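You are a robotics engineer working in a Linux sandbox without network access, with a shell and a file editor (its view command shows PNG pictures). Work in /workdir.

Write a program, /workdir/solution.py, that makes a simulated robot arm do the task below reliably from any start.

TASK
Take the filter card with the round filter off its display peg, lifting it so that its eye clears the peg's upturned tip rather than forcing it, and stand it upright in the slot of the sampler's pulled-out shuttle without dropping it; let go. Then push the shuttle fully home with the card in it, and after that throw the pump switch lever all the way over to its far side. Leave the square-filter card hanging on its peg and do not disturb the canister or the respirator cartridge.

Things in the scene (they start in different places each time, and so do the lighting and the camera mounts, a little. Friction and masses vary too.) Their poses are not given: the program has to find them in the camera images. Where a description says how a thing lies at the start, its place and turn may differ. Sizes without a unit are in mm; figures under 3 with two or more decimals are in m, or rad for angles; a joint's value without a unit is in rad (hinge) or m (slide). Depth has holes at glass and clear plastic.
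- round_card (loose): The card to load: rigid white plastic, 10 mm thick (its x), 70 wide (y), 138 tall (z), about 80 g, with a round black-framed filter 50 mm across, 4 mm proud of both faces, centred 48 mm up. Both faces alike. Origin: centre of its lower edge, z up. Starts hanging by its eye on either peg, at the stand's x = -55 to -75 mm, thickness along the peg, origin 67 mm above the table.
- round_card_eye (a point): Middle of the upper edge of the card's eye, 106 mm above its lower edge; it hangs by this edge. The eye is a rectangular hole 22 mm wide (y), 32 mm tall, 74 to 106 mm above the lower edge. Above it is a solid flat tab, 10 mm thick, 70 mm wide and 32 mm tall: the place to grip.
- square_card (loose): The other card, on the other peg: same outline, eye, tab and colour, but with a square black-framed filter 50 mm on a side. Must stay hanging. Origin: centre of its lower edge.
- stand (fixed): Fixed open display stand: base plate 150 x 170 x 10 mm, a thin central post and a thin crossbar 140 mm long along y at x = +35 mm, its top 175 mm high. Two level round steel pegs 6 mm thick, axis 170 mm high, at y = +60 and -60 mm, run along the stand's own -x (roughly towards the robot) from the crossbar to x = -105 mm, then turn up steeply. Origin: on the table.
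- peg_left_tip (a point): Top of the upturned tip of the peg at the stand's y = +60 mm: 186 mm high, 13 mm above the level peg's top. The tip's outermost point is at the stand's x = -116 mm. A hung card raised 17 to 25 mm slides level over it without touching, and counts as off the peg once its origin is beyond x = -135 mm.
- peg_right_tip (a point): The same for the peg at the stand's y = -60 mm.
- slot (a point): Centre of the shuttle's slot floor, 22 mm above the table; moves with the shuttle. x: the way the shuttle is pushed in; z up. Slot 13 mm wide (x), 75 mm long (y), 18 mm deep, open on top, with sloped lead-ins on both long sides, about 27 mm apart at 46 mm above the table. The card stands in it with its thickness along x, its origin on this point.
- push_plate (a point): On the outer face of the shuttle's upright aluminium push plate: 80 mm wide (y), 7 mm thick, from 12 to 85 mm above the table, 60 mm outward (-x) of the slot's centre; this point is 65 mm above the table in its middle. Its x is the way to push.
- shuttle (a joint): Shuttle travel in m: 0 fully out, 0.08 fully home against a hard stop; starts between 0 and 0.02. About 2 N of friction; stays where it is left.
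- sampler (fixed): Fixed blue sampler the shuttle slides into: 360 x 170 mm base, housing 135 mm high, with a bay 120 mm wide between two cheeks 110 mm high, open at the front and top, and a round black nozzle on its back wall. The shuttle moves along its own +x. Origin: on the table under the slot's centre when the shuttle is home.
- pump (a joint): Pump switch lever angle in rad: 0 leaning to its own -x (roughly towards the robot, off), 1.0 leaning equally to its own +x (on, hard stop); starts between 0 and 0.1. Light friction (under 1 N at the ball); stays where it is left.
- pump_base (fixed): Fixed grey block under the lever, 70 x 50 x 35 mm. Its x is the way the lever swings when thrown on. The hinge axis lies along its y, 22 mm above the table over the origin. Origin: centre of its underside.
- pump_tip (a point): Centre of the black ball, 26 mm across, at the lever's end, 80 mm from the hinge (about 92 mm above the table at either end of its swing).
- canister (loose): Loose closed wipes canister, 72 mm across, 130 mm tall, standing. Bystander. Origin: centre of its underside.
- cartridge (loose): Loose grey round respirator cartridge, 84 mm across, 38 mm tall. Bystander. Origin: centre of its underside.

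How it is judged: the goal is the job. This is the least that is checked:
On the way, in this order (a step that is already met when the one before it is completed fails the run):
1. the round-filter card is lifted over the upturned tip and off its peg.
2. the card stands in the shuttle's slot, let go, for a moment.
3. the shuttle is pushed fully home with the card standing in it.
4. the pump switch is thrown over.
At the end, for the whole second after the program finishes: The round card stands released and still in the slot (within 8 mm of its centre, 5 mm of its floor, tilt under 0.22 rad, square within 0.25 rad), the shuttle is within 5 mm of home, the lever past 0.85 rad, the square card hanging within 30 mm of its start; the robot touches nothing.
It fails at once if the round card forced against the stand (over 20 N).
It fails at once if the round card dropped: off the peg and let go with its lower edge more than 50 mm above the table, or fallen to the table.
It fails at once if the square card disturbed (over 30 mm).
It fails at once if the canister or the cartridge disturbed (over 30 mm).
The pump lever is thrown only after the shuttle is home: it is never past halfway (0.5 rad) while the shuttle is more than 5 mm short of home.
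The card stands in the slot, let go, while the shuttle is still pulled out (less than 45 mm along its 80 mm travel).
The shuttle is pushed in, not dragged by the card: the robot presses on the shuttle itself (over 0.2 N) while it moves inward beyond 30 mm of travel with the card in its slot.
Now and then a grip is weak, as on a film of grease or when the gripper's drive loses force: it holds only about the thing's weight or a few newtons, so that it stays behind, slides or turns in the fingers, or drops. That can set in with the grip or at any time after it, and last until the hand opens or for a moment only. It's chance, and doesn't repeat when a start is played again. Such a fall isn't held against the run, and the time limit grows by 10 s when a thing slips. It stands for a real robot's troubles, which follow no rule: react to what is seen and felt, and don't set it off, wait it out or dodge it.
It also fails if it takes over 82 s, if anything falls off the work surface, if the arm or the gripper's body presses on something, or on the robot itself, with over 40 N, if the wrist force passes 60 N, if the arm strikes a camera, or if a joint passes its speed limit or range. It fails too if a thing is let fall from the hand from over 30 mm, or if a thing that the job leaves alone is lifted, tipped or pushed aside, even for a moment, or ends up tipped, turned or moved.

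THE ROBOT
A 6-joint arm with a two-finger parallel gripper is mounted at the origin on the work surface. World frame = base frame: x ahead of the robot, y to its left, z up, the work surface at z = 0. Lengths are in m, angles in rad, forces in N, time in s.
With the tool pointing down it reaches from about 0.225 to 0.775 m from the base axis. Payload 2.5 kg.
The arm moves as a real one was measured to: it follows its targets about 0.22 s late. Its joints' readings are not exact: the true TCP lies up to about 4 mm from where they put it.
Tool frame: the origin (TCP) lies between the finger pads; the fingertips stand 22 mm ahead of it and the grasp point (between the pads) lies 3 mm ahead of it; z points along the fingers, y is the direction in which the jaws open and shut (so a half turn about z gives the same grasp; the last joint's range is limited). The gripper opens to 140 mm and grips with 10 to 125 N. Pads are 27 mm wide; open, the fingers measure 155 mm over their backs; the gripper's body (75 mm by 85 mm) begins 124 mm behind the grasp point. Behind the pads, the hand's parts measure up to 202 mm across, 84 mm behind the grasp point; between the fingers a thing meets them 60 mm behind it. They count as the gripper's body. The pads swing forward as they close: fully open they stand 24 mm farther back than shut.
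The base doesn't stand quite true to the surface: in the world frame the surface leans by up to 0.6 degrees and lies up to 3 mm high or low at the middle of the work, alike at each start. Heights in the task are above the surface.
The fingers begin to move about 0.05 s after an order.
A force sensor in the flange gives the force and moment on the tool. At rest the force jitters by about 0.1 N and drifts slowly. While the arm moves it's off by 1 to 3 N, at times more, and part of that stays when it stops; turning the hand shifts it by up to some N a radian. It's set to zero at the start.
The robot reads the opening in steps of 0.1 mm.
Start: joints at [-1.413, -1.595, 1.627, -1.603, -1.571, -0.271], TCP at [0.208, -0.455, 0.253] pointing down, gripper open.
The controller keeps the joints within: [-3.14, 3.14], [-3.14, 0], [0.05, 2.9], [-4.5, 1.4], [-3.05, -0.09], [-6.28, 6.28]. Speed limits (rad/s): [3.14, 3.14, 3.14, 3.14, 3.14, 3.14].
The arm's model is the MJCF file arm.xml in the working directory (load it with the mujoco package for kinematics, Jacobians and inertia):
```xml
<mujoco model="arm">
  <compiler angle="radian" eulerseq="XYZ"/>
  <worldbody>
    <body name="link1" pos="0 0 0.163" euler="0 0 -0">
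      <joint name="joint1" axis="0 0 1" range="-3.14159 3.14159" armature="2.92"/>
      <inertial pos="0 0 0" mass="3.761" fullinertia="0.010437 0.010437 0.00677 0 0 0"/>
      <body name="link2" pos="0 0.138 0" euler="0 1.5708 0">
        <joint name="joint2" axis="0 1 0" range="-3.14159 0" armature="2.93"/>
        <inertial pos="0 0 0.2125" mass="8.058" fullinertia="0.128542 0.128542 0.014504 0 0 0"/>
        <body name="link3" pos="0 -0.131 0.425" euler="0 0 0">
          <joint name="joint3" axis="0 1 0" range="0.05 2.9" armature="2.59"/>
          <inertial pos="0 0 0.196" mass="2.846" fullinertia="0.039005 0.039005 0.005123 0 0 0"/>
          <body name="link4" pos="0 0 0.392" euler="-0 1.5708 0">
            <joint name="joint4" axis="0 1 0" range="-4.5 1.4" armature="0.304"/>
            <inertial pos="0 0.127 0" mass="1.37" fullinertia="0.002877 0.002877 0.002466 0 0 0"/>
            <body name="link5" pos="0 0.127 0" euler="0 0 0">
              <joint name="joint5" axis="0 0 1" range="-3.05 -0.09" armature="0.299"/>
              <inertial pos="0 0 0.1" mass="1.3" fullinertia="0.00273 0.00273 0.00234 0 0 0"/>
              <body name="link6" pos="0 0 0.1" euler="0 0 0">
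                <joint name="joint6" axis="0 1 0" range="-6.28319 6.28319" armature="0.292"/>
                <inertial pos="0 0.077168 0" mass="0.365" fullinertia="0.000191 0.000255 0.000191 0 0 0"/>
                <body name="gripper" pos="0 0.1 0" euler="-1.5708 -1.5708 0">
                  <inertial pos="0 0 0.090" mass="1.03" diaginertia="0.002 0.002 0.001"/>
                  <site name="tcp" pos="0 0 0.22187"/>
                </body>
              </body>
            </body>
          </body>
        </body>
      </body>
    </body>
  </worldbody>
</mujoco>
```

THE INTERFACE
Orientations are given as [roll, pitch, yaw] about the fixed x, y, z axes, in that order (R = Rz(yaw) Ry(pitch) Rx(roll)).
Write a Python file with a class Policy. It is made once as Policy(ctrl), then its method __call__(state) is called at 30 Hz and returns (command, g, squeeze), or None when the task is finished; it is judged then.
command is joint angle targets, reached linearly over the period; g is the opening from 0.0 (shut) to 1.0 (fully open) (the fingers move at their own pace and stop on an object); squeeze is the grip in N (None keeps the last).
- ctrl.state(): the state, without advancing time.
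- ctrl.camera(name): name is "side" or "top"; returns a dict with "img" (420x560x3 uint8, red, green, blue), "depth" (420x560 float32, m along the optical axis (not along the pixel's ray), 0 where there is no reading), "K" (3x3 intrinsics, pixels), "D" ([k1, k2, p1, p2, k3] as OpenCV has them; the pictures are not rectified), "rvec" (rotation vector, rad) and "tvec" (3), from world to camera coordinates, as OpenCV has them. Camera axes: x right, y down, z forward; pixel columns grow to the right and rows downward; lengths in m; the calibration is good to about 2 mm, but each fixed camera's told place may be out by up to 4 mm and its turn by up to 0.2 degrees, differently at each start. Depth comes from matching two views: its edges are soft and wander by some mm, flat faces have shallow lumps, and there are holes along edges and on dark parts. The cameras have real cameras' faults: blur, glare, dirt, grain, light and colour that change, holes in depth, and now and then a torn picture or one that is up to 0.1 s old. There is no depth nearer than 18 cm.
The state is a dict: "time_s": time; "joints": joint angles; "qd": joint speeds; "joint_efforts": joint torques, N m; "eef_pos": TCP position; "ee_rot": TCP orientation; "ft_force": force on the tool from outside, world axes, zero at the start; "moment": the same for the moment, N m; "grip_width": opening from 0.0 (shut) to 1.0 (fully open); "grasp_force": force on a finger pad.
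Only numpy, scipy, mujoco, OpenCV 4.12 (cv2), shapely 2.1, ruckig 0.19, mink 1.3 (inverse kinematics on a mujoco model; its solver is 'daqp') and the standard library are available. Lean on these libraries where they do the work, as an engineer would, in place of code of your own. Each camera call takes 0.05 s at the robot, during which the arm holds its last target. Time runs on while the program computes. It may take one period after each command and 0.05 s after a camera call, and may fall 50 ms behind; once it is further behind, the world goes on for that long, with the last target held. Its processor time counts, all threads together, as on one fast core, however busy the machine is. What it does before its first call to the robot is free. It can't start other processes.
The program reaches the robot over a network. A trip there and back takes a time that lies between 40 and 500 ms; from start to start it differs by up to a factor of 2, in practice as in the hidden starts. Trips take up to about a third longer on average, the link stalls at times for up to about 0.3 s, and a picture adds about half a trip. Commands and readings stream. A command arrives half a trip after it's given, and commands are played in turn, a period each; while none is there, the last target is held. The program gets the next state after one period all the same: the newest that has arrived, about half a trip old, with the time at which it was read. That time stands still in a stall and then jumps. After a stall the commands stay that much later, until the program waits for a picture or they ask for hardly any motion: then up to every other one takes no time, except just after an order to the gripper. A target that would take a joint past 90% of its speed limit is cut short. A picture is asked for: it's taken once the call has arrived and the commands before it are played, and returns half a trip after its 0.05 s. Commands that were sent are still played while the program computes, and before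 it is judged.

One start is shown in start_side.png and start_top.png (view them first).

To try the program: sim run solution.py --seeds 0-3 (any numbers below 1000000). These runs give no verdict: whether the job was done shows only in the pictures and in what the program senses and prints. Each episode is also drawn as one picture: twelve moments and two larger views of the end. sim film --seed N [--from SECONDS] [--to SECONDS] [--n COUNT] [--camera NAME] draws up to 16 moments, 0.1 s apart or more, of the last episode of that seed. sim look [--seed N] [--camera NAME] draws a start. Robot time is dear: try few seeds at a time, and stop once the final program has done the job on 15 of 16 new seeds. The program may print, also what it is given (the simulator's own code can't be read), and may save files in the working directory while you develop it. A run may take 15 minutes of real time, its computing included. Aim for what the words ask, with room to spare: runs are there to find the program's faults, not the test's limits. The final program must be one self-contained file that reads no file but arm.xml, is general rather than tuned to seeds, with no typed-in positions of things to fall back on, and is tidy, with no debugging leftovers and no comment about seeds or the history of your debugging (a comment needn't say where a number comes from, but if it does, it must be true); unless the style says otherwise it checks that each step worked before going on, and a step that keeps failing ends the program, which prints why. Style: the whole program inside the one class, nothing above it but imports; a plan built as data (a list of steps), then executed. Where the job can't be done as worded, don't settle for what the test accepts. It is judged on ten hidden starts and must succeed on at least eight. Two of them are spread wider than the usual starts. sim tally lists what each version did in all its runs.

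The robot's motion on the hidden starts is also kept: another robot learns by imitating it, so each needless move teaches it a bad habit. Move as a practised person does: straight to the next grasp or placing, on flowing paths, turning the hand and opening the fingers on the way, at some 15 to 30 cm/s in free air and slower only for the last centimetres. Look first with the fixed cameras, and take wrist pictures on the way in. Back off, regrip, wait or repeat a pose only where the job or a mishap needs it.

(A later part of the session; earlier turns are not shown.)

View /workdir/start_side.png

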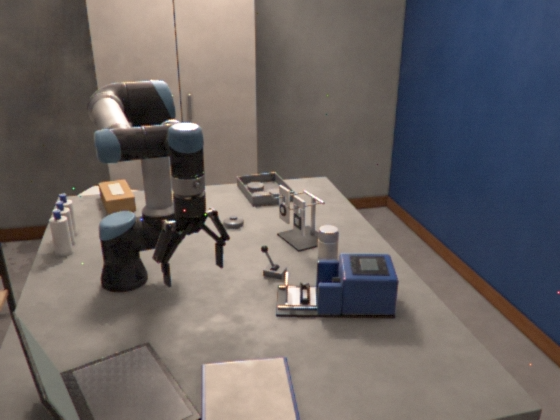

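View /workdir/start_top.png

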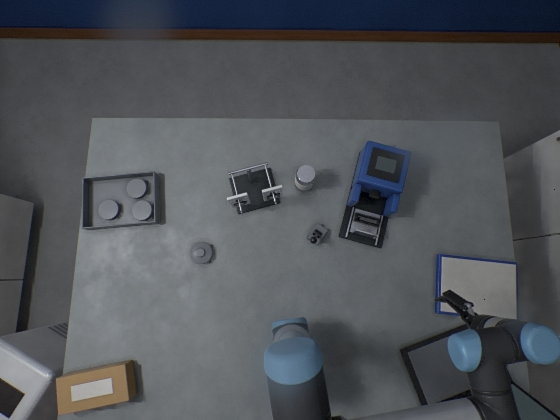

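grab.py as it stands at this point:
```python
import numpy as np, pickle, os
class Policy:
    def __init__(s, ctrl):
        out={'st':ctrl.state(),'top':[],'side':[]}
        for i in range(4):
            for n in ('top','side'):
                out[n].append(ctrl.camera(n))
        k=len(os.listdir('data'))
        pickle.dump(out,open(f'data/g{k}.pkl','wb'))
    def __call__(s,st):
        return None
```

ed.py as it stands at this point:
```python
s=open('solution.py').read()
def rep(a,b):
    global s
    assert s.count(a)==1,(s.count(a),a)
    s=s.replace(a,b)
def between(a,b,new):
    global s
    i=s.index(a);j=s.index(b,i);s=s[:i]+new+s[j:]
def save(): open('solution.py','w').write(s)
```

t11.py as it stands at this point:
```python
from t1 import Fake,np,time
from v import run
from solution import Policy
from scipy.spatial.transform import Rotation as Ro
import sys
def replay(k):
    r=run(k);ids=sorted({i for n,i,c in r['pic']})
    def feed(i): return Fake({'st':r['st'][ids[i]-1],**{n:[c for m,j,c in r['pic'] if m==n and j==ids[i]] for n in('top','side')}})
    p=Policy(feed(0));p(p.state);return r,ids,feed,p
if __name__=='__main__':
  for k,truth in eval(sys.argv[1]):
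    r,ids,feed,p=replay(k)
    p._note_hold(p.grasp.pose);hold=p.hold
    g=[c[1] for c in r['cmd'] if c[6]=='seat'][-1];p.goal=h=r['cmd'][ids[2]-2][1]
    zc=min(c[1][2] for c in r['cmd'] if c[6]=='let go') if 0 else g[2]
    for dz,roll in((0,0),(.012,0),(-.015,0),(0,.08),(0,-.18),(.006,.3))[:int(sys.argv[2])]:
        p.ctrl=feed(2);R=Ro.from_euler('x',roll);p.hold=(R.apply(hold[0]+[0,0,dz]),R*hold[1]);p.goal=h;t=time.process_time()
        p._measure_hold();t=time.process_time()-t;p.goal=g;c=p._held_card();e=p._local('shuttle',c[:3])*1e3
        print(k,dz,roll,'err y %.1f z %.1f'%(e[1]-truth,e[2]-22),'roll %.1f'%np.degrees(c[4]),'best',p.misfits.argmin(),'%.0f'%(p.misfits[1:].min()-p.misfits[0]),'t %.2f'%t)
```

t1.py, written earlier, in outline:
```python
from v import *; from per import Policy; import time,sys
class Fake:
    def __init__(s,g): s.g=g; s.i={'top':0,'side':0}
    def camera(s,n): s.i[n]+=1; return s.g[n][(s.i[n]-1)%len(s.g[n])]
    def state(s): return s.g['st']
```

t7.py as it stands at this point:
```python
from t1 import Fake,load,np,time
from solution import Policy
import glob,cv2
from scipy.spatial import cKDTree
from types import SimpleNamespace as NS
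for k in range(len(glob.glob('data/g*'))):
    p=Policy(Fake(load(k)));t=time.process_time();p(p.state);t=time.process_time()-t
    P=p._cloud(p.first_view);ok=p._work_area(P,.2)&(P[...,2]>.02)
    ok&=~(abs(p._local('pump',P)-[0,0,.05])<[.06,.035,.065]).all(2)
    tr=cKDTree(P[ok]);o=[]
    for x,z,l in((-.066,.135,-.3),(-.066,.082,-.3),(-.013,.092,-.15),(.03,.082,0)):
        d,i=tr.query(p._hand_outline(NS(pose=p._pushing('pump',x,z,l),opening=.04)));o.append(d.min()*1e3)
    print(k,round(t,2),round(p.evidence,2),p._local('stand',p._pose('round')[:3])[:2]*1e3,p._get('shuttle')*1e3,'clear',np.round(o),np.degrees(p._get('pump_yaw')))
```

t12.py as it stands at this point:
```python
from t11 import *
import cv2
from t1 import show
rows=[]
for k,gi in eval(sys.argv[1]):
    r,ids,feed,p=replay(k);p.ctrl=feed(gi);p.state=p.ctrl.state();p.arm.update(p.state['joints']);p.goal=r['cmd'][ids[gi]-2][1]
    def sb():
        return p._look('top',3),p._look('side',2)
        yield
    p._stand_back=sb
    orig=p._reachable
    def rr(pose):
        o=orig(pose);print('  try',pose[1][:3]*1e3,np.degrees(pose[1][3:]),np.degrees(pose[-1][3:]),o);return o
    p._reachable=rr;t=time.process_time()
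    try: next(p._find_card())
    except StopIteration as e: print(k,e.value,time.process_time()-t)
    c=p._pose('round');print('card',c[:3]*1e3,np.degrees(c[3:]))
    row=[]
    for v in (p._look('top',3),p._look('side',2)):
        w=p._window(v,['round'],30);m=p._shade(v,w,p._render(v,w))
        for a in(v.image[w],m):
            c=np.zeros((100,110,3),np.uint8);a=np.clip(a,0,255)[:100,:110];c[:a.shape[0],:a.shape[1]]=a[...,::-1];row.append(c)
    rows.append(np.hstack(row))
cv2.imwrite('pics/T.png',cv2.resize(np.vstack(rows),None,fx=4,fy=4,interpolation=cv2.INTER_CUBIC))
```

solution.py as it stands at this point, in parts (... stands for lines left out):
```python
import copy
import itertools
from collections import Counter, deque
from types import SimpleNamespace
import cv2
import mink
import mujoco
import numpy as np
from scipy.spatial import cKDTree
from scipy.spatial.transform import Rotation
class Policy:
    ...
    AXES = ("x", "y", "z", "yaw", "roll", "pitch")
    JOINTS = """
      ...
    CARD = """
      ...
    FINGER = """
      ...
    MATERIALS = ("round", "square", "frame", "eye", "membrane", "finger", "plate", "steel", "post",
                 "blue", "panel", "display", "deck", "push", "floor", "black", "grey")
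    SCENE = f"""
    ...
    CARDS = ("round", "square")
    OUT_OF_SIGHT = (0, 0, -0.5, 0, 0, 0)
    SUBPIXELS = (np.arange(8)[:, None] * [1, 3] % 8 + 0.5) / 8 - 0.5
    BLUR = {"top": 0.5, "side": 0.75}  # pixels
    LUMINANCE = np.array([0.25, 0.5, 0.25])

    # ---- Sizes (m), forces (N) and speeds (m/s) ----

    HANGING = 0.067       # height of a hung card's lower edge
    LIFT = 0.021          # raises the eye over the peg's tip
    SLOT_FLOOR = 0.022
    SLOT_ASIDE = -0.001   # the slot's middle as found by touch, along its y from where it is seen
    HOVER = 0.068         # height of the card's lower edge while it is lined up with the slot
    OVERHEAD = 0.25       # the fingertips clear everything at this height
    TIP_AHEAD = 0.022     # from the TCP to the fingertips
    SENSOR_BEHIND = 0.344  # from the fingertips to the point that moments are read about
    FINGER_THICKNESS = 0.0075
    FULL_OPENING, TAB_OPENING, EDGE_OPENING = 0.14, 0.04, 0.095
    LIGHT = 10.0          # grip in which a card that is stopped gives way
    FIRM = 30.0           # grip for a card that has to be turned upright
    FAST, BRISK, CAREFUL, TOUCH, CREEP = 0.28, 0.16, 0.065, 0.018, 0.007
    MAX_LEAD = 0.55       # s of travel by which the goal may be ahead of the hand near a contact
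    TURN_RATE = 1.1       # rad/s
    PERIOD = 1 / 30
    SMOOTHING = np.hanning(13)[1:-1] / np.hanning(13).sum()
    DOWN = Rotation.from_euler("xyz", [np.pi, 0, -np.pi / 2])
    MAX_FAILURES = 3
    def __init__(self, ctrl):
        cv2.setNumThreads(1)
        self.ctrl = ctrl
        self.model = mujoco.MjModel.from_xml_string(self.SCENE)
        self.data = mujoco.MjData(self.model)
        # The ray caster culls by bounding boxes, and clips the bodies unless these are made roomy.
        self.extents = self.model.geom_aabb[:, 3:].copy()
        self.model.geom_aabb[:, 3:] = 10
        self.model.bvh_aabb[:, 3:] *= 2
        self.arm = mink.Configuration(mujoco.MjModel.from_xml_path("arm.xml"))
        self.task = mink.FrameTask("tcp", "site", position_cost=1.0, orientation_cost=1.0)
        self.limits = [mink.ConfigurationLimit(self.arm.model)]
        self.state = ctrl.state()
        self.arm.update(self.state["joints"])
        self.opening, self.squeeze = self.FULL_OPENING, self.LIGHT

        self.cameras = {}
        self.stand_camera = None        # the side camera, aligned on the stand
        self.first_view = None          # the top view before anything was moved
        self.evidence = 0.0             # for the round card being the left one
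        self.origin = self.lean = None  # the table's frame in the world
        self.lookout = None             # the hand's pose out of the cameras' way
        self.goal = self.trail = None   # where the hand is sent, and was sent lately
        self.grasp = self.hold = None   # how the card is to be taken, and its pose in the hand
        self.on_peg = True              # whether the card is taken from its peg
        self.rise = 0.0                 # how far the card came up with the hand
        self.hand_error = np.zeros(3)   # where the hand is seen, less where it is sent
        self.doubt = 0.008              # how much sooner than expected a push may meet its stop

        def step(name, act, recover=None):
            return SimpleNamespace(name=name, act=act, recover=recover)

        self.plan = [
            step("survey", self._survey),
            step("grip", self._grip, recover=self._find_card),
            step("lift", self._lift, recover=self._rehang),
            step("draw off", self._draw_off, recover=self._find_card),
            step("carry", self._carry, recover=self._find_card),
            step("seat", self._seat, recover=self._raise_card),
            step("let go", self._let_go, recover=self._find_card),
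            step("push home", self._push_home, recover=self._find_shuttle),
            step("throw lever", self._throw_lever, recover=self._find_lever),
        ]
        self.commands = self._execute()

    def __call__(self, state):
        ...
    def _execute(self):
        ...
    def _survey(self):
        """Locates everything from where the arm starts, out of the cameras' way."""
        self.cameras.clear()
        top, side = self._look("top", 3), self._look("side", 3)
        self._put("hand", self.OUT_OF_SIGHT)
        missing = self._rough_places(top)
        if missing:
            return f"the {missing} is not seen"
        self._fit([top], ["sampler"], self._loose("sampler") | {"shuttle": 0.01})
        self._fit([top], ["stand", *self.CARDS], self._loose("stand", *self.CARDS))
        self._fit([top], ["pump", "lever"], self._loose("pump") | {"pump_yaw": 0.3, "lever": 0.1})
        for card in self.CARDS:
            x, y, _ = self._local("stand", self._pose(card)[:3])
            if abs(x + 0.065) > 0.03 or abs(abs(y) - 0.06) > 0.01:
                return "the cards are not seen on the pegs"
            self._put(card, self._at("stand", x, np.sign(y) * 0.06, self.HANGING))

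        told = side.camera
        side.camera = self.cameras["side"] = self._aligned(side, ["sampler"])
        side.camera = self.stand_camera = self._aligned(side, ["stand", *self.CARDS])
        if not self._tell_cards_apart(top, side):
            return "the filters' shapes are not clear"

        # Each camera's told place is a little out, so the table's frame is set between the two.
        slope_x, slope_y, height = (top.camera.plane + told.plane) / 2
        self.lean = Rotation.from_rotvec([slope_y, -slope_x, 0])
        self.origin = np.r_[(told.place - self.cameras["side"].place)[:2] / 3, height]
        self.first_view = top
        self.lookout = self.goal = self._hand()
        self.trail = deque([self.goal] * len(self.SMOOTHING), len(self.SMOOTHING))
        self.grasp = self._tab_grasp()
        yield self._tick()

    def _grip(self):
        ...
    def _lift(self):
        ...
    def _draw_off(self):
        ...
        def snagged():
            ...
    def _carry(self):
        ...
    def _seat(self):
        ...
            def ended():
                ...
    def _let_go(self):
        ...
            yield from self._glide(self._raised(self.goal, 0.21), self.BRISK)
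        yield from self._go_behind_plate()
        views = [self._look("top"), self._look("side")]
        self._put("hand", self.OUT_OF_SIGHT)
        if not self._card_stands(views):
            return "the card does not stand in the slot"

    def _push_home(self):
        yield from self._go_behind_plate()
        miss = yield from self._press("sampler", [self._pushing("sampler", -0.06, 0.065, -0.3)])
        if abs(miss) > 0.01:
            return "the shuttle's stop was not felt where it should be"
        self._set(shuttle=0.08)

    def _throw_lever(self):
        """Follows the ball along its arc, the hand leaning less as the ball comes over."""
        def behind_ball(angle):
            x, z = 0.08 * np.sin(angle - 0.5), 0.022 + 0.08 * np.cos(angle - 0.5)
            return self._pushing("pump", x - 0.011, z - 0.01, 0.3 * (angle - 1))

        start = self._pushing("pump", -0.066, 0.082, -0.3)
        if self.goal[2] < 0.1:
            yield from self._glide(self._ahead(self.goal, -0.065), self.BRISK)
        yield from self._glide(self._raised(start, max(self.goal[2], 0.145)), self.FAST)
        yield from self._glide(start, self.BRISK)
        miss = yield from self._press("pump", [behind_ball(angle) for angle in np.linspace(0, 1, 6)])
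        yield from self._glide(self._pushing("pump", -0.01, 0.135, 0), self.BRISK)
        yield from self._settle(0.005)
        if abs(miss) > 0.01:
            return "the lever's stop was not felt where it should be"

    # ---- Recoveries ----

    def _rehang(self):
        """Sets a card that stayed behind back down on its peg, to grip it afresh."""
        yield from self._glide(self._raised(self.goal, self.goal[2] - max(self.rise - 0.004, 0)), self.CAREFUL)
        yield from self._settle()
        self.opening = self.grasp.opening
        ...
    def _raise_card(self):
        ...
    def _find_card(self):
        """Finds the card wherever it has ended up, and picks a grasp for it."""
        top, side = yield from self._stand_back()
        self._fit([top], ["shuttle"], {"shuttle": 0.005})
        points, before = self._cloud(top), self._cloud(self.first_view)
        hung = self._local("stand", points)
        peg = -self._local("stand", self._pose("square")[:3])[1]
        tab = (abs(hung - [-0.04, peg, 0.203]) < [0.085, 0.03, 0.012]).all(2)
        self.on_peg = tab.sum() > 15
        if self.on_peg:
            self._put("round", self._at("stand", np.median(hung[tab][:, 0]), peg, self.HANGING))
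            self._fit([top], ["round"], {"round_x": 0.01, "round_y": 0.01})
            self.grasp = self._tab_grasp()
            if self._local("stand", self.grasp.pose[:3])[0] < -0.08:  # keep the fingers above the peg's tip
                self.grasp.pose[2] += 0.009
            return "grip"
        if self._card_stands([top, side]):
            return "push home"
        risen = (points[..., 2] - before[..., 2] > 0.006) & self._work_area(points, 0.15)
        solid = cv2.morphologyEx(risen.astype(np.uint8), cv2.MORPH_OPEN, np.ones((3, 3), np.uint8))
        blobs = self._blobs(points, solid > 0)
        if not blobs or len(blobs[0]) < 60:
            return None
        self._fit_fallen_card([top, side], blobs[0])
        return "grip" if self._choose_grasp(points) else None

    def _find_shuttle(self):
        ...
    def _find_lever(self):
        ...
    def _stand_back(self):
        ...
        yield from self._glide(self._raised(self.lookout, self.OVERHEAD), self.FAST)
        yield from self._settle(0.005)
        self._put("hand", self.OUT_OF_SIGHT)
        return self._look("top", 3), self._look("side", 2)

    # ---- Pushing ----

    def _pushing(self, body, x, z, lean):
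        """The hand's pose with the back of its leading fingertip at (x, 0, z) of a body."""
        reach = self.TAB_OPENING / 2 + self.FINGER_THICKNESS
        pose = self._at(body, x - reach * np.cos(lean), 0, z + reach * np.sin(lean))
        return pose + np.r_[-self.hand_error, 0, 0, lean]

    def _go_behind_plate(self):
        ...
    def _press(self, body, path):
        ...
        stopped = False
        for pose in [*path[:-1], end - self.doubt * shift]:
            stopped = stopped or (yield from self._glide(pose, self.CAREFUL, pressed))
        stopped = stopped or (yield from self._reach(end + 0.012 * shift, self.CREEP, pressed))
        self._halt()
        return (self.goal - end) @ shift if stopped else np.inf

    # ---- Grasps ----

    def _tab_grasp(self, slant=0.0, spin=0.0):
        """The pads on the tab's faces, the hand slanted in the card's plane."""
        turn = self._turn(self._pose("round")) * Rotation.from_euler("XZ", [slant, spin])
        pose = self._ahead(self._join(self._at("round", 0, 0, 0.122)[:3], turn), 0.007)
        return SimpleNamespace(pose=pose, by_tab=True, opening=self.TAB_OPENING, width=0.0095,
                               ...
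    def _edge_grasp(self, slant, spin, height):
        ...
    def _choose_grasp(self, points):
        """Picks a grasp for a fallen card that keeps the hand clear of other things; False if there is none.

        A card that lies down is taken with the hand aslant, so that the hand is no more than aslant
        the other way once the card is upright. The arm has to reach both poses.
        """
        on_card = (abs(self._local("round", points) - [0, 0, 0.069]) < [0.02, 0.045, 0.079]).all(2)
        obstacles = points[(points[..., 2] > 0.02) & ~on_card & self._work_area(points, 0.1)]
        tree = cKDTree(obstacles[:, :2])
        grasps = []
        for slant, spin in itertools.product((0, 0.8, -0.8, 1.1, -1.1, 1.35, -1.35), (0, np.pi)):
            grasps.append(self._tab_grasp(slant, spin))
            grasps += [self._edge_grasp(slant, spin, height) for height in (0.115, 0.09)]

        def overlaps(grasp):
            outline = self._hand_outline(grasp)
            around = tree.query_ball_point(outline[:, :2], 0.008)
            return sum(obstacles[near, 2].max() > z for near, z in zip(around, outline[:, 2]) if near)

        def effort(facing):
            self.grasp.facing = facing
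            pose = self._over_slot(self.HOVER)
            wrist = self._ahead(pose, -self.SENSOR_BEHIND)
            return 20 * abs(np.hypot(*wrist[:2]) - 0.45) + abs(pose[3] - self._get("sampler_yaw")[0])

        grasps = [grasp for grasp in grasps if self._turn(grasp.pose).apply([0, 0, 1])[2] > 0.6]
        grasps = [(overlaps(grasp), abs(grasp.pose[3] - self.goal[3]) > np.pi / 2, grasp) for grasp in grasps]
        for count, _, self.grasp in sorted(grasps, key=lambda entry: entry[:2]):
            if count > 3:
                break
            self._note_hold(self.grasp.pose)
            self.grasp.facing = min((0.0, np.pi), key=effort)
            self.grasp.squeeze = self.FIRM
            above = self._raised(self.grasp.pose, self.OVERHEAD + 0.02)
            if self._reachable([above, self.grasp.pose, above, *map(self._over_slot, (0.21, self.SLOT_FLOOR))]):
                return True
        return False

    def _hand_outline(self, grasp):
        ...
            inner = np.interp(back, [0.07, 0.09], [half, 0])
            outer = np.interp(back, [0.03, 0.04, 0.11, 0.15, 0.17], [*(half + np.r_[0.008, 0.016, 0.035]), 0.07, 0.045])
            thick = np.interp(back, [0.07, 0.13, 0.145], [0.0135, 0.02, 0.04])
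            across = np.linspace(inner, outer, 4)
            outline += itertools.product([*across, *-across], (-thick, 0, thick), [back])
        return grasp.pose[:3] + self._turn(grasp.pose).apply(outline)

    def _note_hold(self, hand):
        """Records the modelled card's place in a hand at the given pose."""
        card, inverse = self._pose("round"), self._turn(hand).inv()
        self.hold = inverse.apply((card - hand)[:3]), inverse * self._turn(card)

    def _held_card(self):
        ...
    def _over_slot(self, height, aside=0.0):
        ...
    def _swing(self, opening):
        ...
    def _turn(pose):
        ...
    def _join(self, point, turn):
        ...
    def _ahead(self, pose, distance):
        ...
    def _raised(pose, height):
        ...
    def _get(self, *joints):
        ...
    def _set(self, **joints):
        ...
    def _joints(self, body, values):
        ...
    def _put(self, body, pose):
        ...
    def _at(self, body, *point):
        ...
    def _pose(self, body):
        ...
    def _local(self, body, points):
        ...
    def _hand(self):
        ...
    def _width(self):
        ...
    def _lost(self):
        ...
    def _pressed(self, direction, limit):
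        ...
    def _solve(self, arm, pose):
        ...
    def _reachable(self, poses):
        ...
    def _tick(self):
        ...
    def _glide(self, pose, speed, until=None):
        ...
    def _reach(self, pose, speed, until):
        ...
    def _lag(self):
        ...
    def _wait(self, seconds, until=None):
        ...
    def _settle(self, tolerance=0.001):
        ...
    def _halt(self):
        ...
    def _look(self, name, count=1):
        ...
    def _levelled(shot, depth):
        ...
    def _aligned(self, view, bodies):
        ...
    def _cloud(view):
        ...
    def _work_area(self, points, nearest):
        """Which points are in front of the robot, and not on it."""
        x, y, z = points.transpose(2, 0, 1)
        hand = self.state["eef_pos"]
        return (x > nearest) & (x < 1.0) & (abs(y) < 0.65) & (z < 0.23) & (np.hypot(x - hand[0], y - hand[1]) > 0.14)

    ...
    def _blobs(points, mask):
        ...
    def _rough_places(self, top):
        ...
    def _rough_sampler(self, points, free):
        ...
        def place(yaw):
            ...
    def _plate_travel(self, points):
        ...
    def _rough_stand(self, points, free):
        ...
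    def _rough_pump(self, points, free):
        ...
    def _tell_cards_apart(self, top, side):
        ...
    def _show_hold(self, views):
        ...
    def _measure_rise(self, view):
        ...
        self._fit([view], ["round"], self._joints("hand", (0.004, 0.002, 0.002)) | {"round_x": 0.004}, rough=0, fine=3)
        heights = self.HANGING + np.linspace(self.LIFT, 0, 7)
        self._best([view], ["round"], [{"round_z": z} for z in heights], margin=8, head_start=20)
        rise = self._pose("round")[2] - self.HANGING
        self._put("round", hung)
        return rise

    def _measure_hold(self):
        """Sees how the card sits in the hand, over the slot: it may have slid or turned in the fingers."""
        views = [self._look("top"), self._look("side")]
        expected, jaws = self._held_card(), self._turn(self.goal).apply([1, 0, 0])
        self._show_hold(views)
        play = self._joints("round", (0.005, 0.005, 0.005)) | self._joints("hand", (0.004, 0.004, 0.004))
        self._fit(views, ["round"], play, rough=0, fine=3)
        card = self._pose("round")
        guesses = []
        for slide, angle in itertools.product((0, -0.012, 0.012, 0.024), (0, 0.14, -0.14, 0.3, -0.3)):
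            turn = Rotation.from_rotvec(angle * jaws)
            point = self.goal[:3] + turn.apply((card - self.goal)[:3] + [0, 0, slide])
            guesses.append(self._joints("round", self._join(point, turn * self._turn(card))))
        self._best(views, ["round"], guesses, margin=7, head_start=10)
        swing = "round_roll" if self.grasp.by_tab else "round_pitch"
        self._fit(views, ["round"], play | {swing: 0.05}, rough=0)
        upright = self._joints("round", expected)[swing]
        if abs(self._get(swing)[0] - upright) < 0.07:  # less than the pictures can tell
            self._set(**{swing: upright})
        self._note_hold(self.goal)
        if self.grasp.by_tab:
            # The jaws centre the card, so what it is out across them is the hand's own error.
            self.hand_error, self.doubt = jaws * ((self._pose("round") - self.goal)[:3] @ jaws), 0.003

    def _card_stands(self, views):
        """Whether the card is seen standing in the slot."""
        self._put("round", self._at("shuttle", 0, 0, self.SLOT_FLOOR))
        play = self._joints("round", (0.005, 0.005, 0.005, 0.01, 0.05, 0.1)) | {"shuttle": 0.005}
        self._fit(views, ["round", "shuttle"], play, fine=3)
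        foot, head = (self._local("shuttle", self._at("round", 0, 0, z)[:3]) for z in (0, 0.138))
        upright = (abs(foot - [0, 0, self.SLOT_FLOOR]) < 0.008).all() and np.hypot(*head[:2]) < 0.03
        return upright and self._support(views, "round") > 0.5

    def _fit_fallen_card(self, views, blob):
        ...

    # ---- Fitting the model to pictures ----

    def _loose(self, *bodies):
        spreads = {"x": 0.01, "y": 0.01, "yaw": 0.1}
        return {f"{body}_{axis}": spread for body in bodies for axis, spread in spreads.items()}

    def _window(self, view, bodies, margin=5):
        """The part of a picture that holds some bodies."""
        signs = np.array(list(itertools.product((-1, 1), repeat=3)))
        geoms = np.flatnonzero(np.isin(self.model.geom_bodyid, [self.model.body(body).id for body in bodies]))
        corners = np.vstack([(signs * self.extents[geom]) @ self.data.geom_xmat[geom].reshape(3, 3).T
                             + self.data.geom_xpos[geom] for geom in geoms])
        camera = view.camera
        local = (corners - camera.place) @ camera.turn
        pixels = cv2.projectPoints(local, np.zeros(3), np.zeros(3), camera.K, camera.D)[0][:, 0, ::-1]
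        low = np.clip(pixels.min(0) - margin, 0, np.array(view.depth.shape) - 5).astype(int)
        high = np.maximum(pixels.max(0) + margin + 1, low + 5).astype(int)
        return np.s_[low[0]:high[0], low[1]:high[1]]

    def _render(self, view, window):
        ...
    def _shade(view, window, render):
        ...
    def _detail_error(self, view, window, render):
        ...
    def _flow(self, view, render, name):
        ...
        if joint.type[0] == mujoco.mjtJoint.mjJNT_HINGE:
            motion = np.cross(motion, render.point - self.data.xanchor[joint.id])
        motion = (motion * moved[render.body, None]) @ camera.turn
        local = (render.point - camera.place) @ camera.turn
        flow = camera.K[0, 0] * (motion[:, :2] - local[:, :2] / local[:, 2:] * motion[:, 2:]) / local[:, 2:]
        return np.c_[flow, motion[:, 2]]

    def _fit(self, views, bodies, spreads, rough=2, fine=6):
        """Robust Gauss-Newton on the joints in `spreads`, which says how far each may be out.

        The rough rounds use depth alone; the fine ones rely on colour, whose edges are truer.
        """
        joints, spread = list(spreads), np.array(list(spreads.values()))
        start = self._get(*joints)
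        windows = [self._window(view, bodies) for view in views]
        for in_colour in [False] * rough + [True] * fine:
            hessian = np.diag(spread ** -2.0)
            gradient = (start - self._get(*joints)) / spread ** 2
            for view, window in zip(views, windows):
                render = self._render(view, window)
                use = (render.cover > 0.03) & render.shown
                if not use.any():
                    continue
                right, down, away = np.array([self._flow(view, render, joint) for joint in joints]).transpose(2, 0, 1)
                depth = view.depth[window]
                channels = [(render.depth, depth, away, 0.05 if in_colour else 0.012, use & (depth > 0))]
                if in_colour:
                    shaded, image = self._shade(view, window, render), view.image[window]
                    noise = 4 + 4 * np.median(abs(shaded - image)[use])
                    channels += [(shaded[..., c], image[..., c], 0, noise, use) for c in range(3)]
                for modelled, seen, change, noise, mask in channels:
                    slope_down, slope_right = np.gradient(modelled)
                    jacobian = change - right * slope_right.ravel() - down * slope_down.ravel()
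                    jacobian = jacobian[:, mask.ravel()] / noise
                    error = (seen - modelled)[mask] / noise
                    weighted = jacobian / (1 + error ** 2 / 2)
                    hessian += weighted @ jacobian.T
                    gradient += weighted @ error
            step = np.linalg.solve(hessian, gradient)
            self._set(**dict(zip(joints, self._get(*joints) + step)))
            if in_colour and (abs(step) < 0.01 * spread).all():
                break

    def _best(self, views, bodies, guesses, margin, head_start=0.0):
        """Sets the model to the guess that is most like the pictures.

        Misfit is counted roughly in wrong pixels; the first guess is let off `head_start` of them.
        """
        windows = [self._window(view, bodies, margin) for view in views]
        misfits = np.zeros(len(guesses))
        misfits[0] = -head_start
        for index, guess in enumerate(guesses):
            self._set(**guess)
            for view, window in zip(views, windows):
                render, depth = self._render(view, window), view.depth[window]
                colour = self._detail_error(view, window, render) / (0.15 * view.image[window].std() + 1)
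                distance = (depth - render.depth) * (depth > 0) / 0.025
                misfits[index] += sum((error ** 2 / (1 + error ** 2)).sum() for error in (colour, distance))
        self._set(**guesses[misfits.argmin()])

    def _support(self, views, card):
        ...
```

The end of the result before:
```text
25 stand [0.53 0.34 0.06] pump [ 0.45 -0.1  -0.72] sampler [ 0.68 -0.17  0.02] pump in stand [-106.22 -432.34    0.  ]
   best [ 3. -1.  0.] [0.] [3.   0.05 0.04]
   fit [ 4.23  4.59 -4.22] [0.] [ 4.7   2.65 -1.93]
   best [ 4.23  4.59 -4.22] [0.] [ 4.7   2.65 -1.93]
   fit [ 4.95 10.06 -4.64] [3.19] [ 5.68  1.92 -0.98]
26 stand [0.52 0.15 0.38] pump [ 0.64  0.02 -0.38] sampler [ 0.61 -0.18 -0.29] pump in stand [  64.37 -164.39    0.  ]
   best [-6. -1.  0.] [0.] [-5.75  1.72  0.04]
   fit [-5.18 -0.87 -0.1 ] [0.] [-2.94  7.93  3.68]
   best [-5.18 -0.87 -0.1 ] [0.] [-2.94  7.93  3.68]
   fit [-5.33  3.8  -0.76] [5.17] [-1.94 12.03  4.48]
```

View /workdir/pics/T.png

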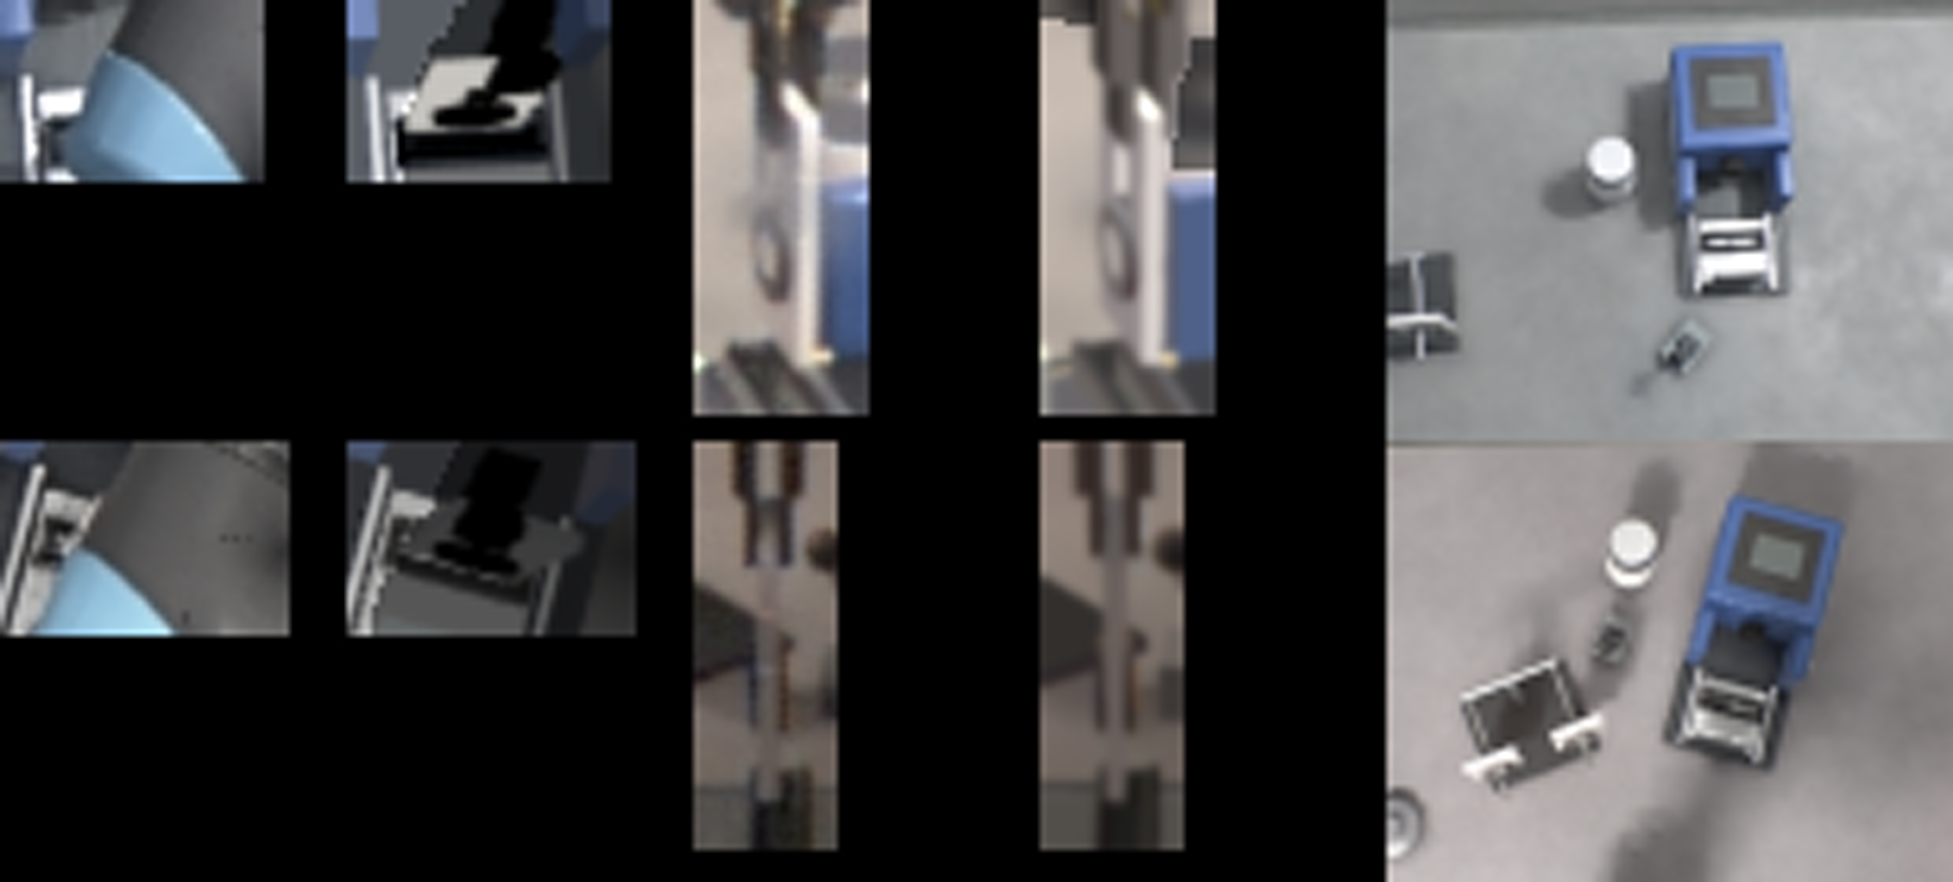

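```bash
cd /workdir; sed -i 's/range(4)/range(3)/; s/k=len(os.listdir(.data.))/import uuid;k="x"+uuid.uuid4().hex[:6]/' grab.py; sim run grab.py --seeds 200-239 | grep -c ran
cd data; n=36; for f in gx*; do mv $f g$n.pkl; n=$((n+1)); done; cd ..
python - <<'E'
from ed import *
rep('''    def _fit(self, views, bodies, spreads, rough=2, fine=6):''','''    def _fit(self, views, bodies, spreads, rough=2, fine=6, trust=1.0):''')
rep('''whose edges are truer.
''','''whose edges are truer.
        `trust` weighs the pictures against the spreads.
''')
rep("weighted = jacobian / (1","weighted = trust * jacobian / (1")
save()
E
cat > t15.py <<'E'
from t11 import *
from multiprocessing import Pool
D=[(5,1.9),(6,.4),(3,3.6),(4,1.9),(7,3.4),(10,1.8),(8,.5),(9,1.7),(11,3.6),(12,2.7),(13,1.4),(14,4.2),(25,None),(26,None)]
CF=[(t,sy,sr) for t in(1,.2,.05,.02) for sy,sr in((.0015,None),(.003,None),(.0015,.02))]
def go(a):
    k,truth=a
    r,ids,feed,p=replay(k);p._note_hold(p.grasp.pose);p.goal=r['cmd'][ids[2]-2][1];p.ctrl=feed(2);V=[p._look('top'),p._look('side')];out=[]
    for t,sy,sr in CF:
        o=[]
        for views in(V,V[1:]):
            p._show_hold(views);y0=p._local('shuttle',p._held_card()[:3])[1]
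            play=p._joints('round',(.005,sy,.004))|p._joints('hand',(.004,.003,.003))
            if sr:play['round_roll']=sr
            p._fit(views,['round'],play,rough=0,fine=8,trust=t)
            o.append((p._local('shuttle',p._pose('round')[:3])[1]-y0)*1e3)
        out.append(o)
    return out
if __name__=='__main__':
    R=np.array(Pool(4).map(go,D));T=np.array([t for k,t in D[:12]])
    for i,c in enumerate(CF):
        e=R[:12,i]-T[:,None];print(c,'both %.2f+-%.2f'%(e[:,0].mean(),e[:,0].std()),'side %.2f+-%.2f'%(e[:,1].mean(),e[:,1].std()),R[12:,i,0])
E
OPENBLAS_NUM_THREADS=1 python t15.py
```

View /workdir/pics/film_81_102.png

```text
40
(1, 0.0015, None) both -2.26+-1.05 side -1.86+-1.27 [1.97 0.03]
(1, 0.003, None) both -2.28+-1.10 side -1.08+-2.08 [ 4.41 -0.18]
(1, 0.0015, 0.02) both -1.70+-0.73 side -1.35+-1.16 [2.17 1.24]
(0.2, 0.0015, None) both -2.24+-0.97 side -2.40+-1.03 [0.43 0.1 ]
(0.2, 0.003, None) both -2.25+-1.04 side -2.36+-1.12 [ 1.32 -0.2 ]
(0.2, 0.0015, 0.02) both -2.05+-0.89 side -2.32+-1.03 [0.45 0.24]
(0.05, 0.0015, None) both -2.24+-1.05 side -2.47+-1.06 [0.08 0.22]
(0.05, 0.003, None) both -2.27+-1.00 side -2.59+-0.98 [0.24 0.13]
(0.05, 0.0015, 0.02) both -2.25+-1.02 side -2.46+-1.06 [0.08 0.22]
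(0.02, 0.0015, None) both -2.27+-1.13 side -2.44+-1.08 [0.02 0.25]
(0.02, 0.003, None) both -2.26+-1.01 side -2.52+-1.01 [0.04 0.23]
(0.02, 0.0015, 0.02) both -2.28+-1.13 side -2.44+-1.08 [0.03 0.25]
```

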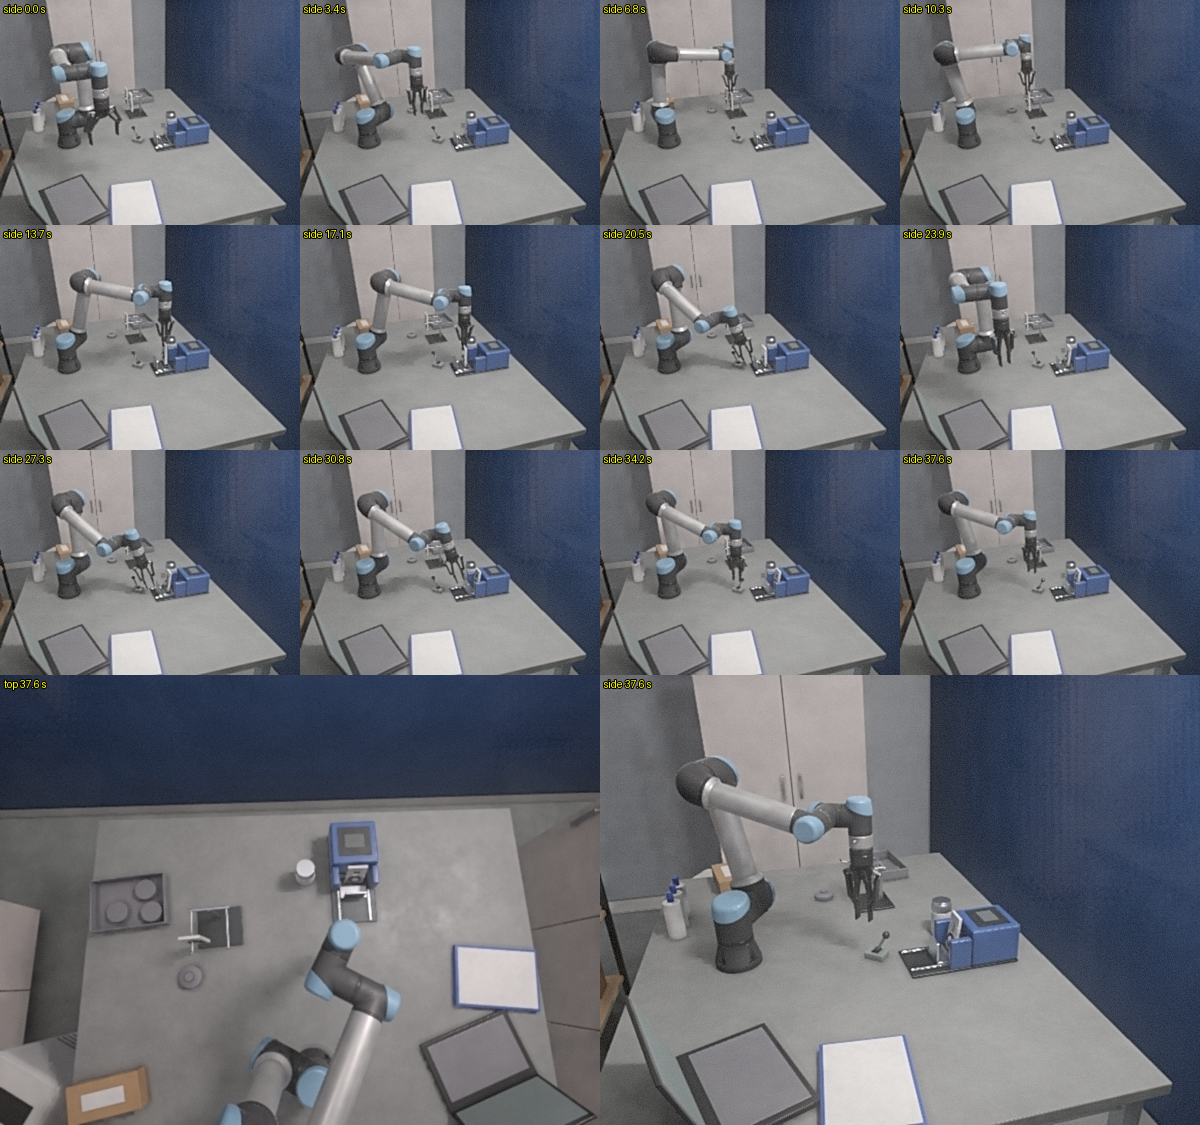

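```bash
cd /workdir; python - <<'E'
from ed import *
rep("rough=2, fine=6, trust=1.0):","rough=2, fine=6):");rep("        `trust` weighs the pictures against the spreads.\n","");rep("trust * jacobian","jacobian")
rep("SLOT_ASIDE = -0.001   #","SLOT_ASIDE = -0.0017  #")
rep('''        self._set(**guesses[misfits.argmin()])
''','''        self._set(**guesses[misfits.argmin()])
        return misfits.argmin()
''')
rep("most like the pictures.","most like the pictures, and returns its index.")
between("    def _measure_hold","    def _card_stands",'''    def _measure_hold(self):
        """Sees how the card sits in the hand, over the slot: it may have slid or turned in the fingers."""
        views = [self._look("top"), self._look("side")]
        expected, jaws = self._held_card(), self._turn(self.goal).apply([1, 0, 0])
        self._show_hold(views)
        hand = self._joints("hand", (0.004, 0.003, 0.003))
        self._fit(views, ["round"], hand | {"round_x": 0.005, "round_z": 0.004}, rough=0, fine=3)
        card = self._pose("round")
        guesses = []
        for slide, angle in itertools.product((0, -0.012, 0.012, 0.024), (0, 0.14, -0.14, 0.3, -0.3)):
            turn = Rotation.from_rotvec(angle * jaws)
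            point = self.goal[:3] + turn.apply((card - self.goal)[:3] + [0, 0, slide])
            guesses.append(self._joints("round", self._join(point, turn * self._turn(card))))
        as_hung = self._best(views, ["round"], guesses, margin=7, head_start=10) == 0 and self.on_peg
        # The wrist may hide the card from above, and the side view alone says little about its y.
        along, angle = (0.0015, 0.02) if as_hung else (0.003, 0.04)
        swing = "round_roll" if self.grasp.by_tab else "round_pitch"
        self._fit(views, ["round"], hand | self._joints("round", (0.005, along, 0.004)) | {swing: angle}, rough=0)
        upright = self._joints("round", expected)[swing]
        if abs(self._get(swing)[0] - upright) < 0.07:  # less than the pictures can tell
            self._set(**{swing: upright})
        self._note_hold(self.goal)
        if self.grasp.by_tab:
            # The jaws centre the card, so what it is out across them is the hand's own error.
            self.hand_error, self.doubt = jaws * ((self._pose("round") - self.goal)[:3] @ jaws), 0.003

''')
between("    def _push_home","    # ---- Recoveries",'''    def _push_home(self):
        yield from self._go_behind_plate()
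        miss = yield from self._press("sampler", self._plate_path(*self.plate_style)[-1:])
        if abs(miss) > 0.01:
            return f"the shuttle's stop was felt {miss * 1000:.0f} mm from where it should be"
        self._set(shuttle=0.08)

    def _throw_lever(self):
        above, start, *stroke, away = self._lever_path(*self.lever_style)
        if self.goal[2] < 0.1:
            yield from self._glide(self._off_plate(self.goal, above[2]), self.BRISK)
        self.opening = 0.0
        yield from self._glide(self._raised(above, max(self.goal[2], above[2])), self.FAST)
        yield from self._glide(start, self.BRISK)
        miss = yield from self._press("pump", stroke)
        yield from self._glide(away, self.BRISK)
        yield from self._settle(0.005)
        if abs(miss) > 0.01:
            return f"the lever's stop was felt {miss * 1000:.0f} mm from where it should be"

''')
between("    def _pushing","    # ---- Grasps",'''    def _pushing(self, body, x, z, roll, lean):
        """The shut hand's pose with the back of its leading fingertip at (x, 0, z) of a body."""
        pose = self._at(body, x - self.FINGER_THICKNESS * np.cos(lean), 0, z + self.FINGER_THICKNESS * np.sin(lean))
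        return pose + np.r_[-self.hand_error, 0, roll, lean]

    def _plate_path(self, roll):
        """From over the card, down behind the push plate, and home. The hand leans away from the card."""
        plate = self._get("shuttle")[0] - 0.14
        return [self._pushing("sampler", plate + 0.005, 0.173, roll / 2, -0.15),
                self._pushing("sampler", plate - 0.022, 0.12, roll, -0.3),
                self._pushing("sampler", plate - 0.016, 0.065, roll, -0.3),
                self._pushing("sampler", -0.06, 0.065, roll, -0.3)]

    def _off_plate(self, home, height):
        return self._ahead(home, home[2] + 0.025 - height)

    def _lever_path(self, height, roll, lean):
        """Down behind the ball, with it along its arc, and away. The hand leans less as the ball comes over."""
        path = [self._pushing("pump", -0.066, z, roll, lean) for z in (height, 0.082)]
        for angle in np.linspace(0, 1, 6):
            x, z = 0.08 * np.sin(angle - 0.5), 0.022 + 0.08 * np.cos(angle - 0.5)
            path.append(self._pushing("pump", x - 0.011, z - 0.01, roll, lean * (1 - angle)))
        return [*path, self._pushing("pump", -0.005, 0.13, roll, 0)]

    def _choose_styles(self):
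        """Picks the plainest ways to hold the hand for the two pushes that keep it clear of other things."""
        points = self._cloud(self.first_view)
        on_pump = (abs(self._local("pump", points)[..., :2]) < [0.06, 0.035]).all(2)
        on_sampler = (abs(self._local("sampler", points)[..., :2] - [0.025, 0]) < [0.185, 0.09]).all(2)
        rolls = (0, 0.25, -0.25, 0.5, -0.5)
        obstacles = self._obstacles(points[~on_sampler])
        self.plate_style = max(((roll,) for roll in rolls),
                               key=lambda style: self._clearance(obstacles, self._plate_path(*style), 0.0))
        home = self._plate_path(*self.plate_style)[-1]
        obstacles = self._obstacles(points[~on_pump & (~on_sampler | (points[..., 2] > 0.1))])
        best = -1.0
        for height, roll, lean in itertools.product((0.145, 0.235), rolls, (-0.3, -0.1)):
            path = [self._off_plate(home, height), *self._lever_path(height, roll, lean)]
            clearance = self._clearance(obstacles, path, 0.0)
            if clearance > best:
                best, self.lever_style = clearance, (height, roll, lean)
            if clearance >= self.ROOM:
                break

    def _go_behind_plate(self):
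        over, behind, start, _ = self._plate_path(*self.plate_style)
        if np.linalg.norm((self.goal - start)[:3]) < 0.02:
            return
        yield from self._glide(over, self.FAST)
        yield from self._glide(behind, self.FAST)
        self.opening = 0.0  # not sooner: the arm follows later than the fingers, and would still be at the card
        yield from self._glide(start, self.BRISK)
        yield from self._settle(0.01)

    def _press(self, body, path):
        """Pushes along a path that ends at a stop; returns how far beyond its end the stop was felt."""
        forward = self._turn(self._pose(body)).apply([1, 0, 0])
        shift, end = np.r_[forward, 0, 0, 0], path[-1]
        jammed, pressed = self._pressed(forward, 15), self._pressed(forward, 7)
        for pose in [*path[:-1], end - self.doubt * shift]:
            stopped = yield from self._glide(pose, self.CAREFUL, jammed)
            if stopped:
                break
        else:
            stopped = yield from self._reach(end + 0.012 * shift, self.CREEP, pressed)
        self._halt()
        return (self.goal - end) @ shift if stopped else np.inf

    # ---- Keeping clear ----

    def _obstacles(self, points):
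        """A tree of the points that stand up from the table, with the model's for the thin stand and its card."""
        found = [points[(points[:, 2] > 0.02) & self._work_area(points, 0.1)]]
        for geom in self._geoms(["stand", "square"]):
            axes = [np.linspace(-half, half, 2 + int(half / 0.005)) for half in self.extents[geom]]
            found.append(self._geom_points(geom, np.array(list(itertools.product(*axes)))))
        return cKDTree(np.vstack(found))

    def _clearance(self, obstacles, path, opening):
        """How near the hand's fingers, links and body come to the obstacles along a path, up to ROOM."""
        half, outline = opening / 2, []
        for back in np.arange(0.005, 0.24, 0.012):
            inner = np.interp(back, [0.07, 0.09], [half, 0])
            outer = np.interp(back, [0.03, 0.04, 0.11, 0.15, 0.17], [*(half + np.r_[0.008, 0.016, 0.045]), 0.07, 0.045])
            thick = np.interp(back, [0.07, 0.13, 0.145], [0.0135, 0.02, 0.04])
            across = np.linspace(inner, outer, 4)
            outline += itertools.product([*across, *-across], np.linspace(-thick, thick, 4), [back])
        outline, poses = np.array(outline), [path[0]]
        for start, end in itertools.pairwise(path):
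            poses += list(np.linspace(start, end, 2 + int(np.linalg.norm((end - start)[:3]) / 0.025))[1:])
        swept = np.vstack([pose[:3] + self._turn(pose).apply(outline) for pose in poses])
        return min(obstacles.query(swept, distance_upper_bound=self.ROOM)[0].min(), self.ROOM)

''')
between("        on_card = (abs","    def _note_hold",'''        on_card = (abs(self._local("round", points) - [0, 0, 0.069]) < [0.02, 0.045, 0.079]).all(2)
        obstacles = self._obstacles(points[~on_card])
        grasps = []
        for slant, spin in itertools.product((0, 0.8, -0.8, 1.1, -1.1, 1.35, -1.35), (0, np.pi)):
            grasps.append(self._tab_grasp(slant, spin))
            grasps += [self._edge_grasp(slant, spin, height) for height in (0.115, 0.09)]
        grasps = [grasp for grasp in grasps if self._turn(grasp.pose).apply([0, 0, 1])[2] > 0.6]
        grasps.sort(key=lambda grasp: abs(grasp.pose[3] - self.goal[3]) > np.pi / 2)
        for grasp in grasps:
            near = self._ahead(grasp.pose, -0.04)
            path = [self._raised(near, self.OVERHEAD), near, grasp.pose]
            grasp.clearance = self._clearance(obstacles, path, grasp.opening)

        def effort(facing):
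            self.grasp.facing = facing
            pose = self._over_slot(self.HOVER)
            wrist = self._ahead(pose, -self.SENSOR_BEHIND)
            return 20 * abs(np.hypot(*wrist[:2]) - 0.45) + abs(pose[3] - self._get("sampler_yaw")[0])

        for grasp in sorted(grasps, key=lambda grasp: -grasp.clearance):
            if grasp.clearance < 0.004:
                break
            self.grasp = grasp
            self._note_hold(grasp.pose)
            grasp.facing, grasp.squeeze = min((0.0, np.pi), key=effort), self.FIRM
            above = self._raised(grasp.pose, self.OVERHEAD + 0.02)
            if self._reachable([above, grasp.pose, above, self._over_slot(0.21), self._over_slot(self.SLOT_FLOOR)]):
                return True
        return False

''')
rep("x, y, z = points.transpose(2, 0, 1)","x, y, z = np.moveaxis(points, -1, 0)")
between("    def _window","        camera = view.camera\n        local = (corners",'''    def _geoms(self, bodies):
        return np.flatnonzero(np.isin(self.model.geom_bodyid, [self.model.body(body).id for body in bodies]))

    def _geom_points(self, geom, points):
        return points @ self.data.geom_xmat[geom].reshape(3, 3).T + self.data.geom_xpos[geom]

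    def _window(self, view, bodies, margin=5):
        """The part of a picture that holds some bodies."""
        signs = np.array(list(itertools.product((-1, 1), repeat=3)))
        corners = np.vstack([self._geom_points(geom, signs * self.extents[geom]) for geom in self._geoms(bodies)])
''')
rep("        self.grasp = self._tab_grasp()\n        yield self._tick()","        self.grasp = self._tab_grasp()\n        self._choose_styles()\n        yield self._tick()")
rep("    TIP_AHEAD = ","    ROOM = 0.02           # clearance that is enough\n    TIP_AHEAD = ")
rep("        self.rise = 0.0                 #","        self.plate_style = None         # how the hand is held to push the shuttle\n        self.lever_style = None         # and to throw the lever\n        self.rise = 0.0                 #")
save()
E
cat > t7.py <<'E'
from t1 import Fake,load,np,time
from t11 import replay
from solution import Policy
from multiprocessing import Pool
import glob
class P(Policy):
    def _clearance(s,*a):
        r=super()._clearance(*a);s.cl=getattr(s,'cl',[])+[r];return r
def go(k):
    if k>=1000:
        r,ids,feed,_=replay(k-1000);f=feed(0)
    else:f=Fake(load(k))
    p=P(f);t=time.process_time();p(p.state);t=time.process_time()-t
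    return k,round(t,2),round(p.evidence,2),round(p._get('shuttle')[0]*1e3,1),round(np.degrees(p._get('pump_yaw')[0])),p.plate_style,p.lever_style,np.round(np.array(p.cl[5:])*1e3),round(p.cl[0]*1e3)
R=Pool(4).map(go,[*range(len(glob.glob('data/g*'))),1025,1026])
for r in R:
    if r[5]!=(0,) or r[6]!=(.145,0,-.3) or abs(r[2])<.5 or r[8]<20:print(*r)
print('t',max(r[1] for r in R),np.median([r[1] for r in R]),'travel',min(r[3] for r in R),max(r[3] for r in R),'pump yaw',min(r[4] for r in R),max(r[4] for r in R),np.sort([abs(r[2]) for r in R])[:8])
E
OPENBLAS_NUM_THREADS=1 python t7.py;OPENBLAS_NUM_THREADS=1 python t12.py "[(15,2),(16,2),(18,2),(19,2)]"
```

```text
28 0.97 -0.36 8.9 -4 (0,) (0.145, 0, -0.3) [20.] 20
41 0.99 -0.29 18.5 15 (0,) (0.145, 0, -0.3) [20.] 20
47 1.1 0.47 16.7 3 (0,) (0.145, 0, -0.3) [20.] 20
62 1.1 -0.85 14.1 8 (0,) (0.145, 0.25, -0.3) [15. 15. 20.] 20
1026 1.27 2.06 1.0 -22 (0,) (0.145, 0, -0.1) [2. 7. 0. 2. 1. 4. 2. 3. 1. 1. 2. 7. 0. 2. 1. 4. 1. 3. 1. 1.] 20
t 1.38 1.1 travel -0.6 18.7 pump yaw -41 30 [0.29 0.36 0.47 0.53 0.53 0.54 0.58 0.58]
15 None 0.6265450779999999
card [475.05  -7.86  31.69] [176.24 -88.45 177.98]
  try [653.69 -38.21   3.82] [37.59 12.97 -0.94] [ 80.33 -77.35   0.  ] True
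16 grip 0.6250636589999998
card [584.44  52.32   8.9 ] [-52.62   0.92  90.32]
  try [469.16 -67.47 111.15] [-4.99  0.67 -0.12] [-11.12   0.     0.  ] True
18 grip 0.6023679670000002
card [469.52 -66.15  -3.84] [-4.99  0.67 -0.12]
  try [640.2  -12.56   3.95] [18.33 27.36 -0.4 ] [ 80.33 -63.03  -0.  ] True
19 grip 0.5947215229999996
card [612.79  70.96   8.59] [108.15  -0.35 -90.38]
```

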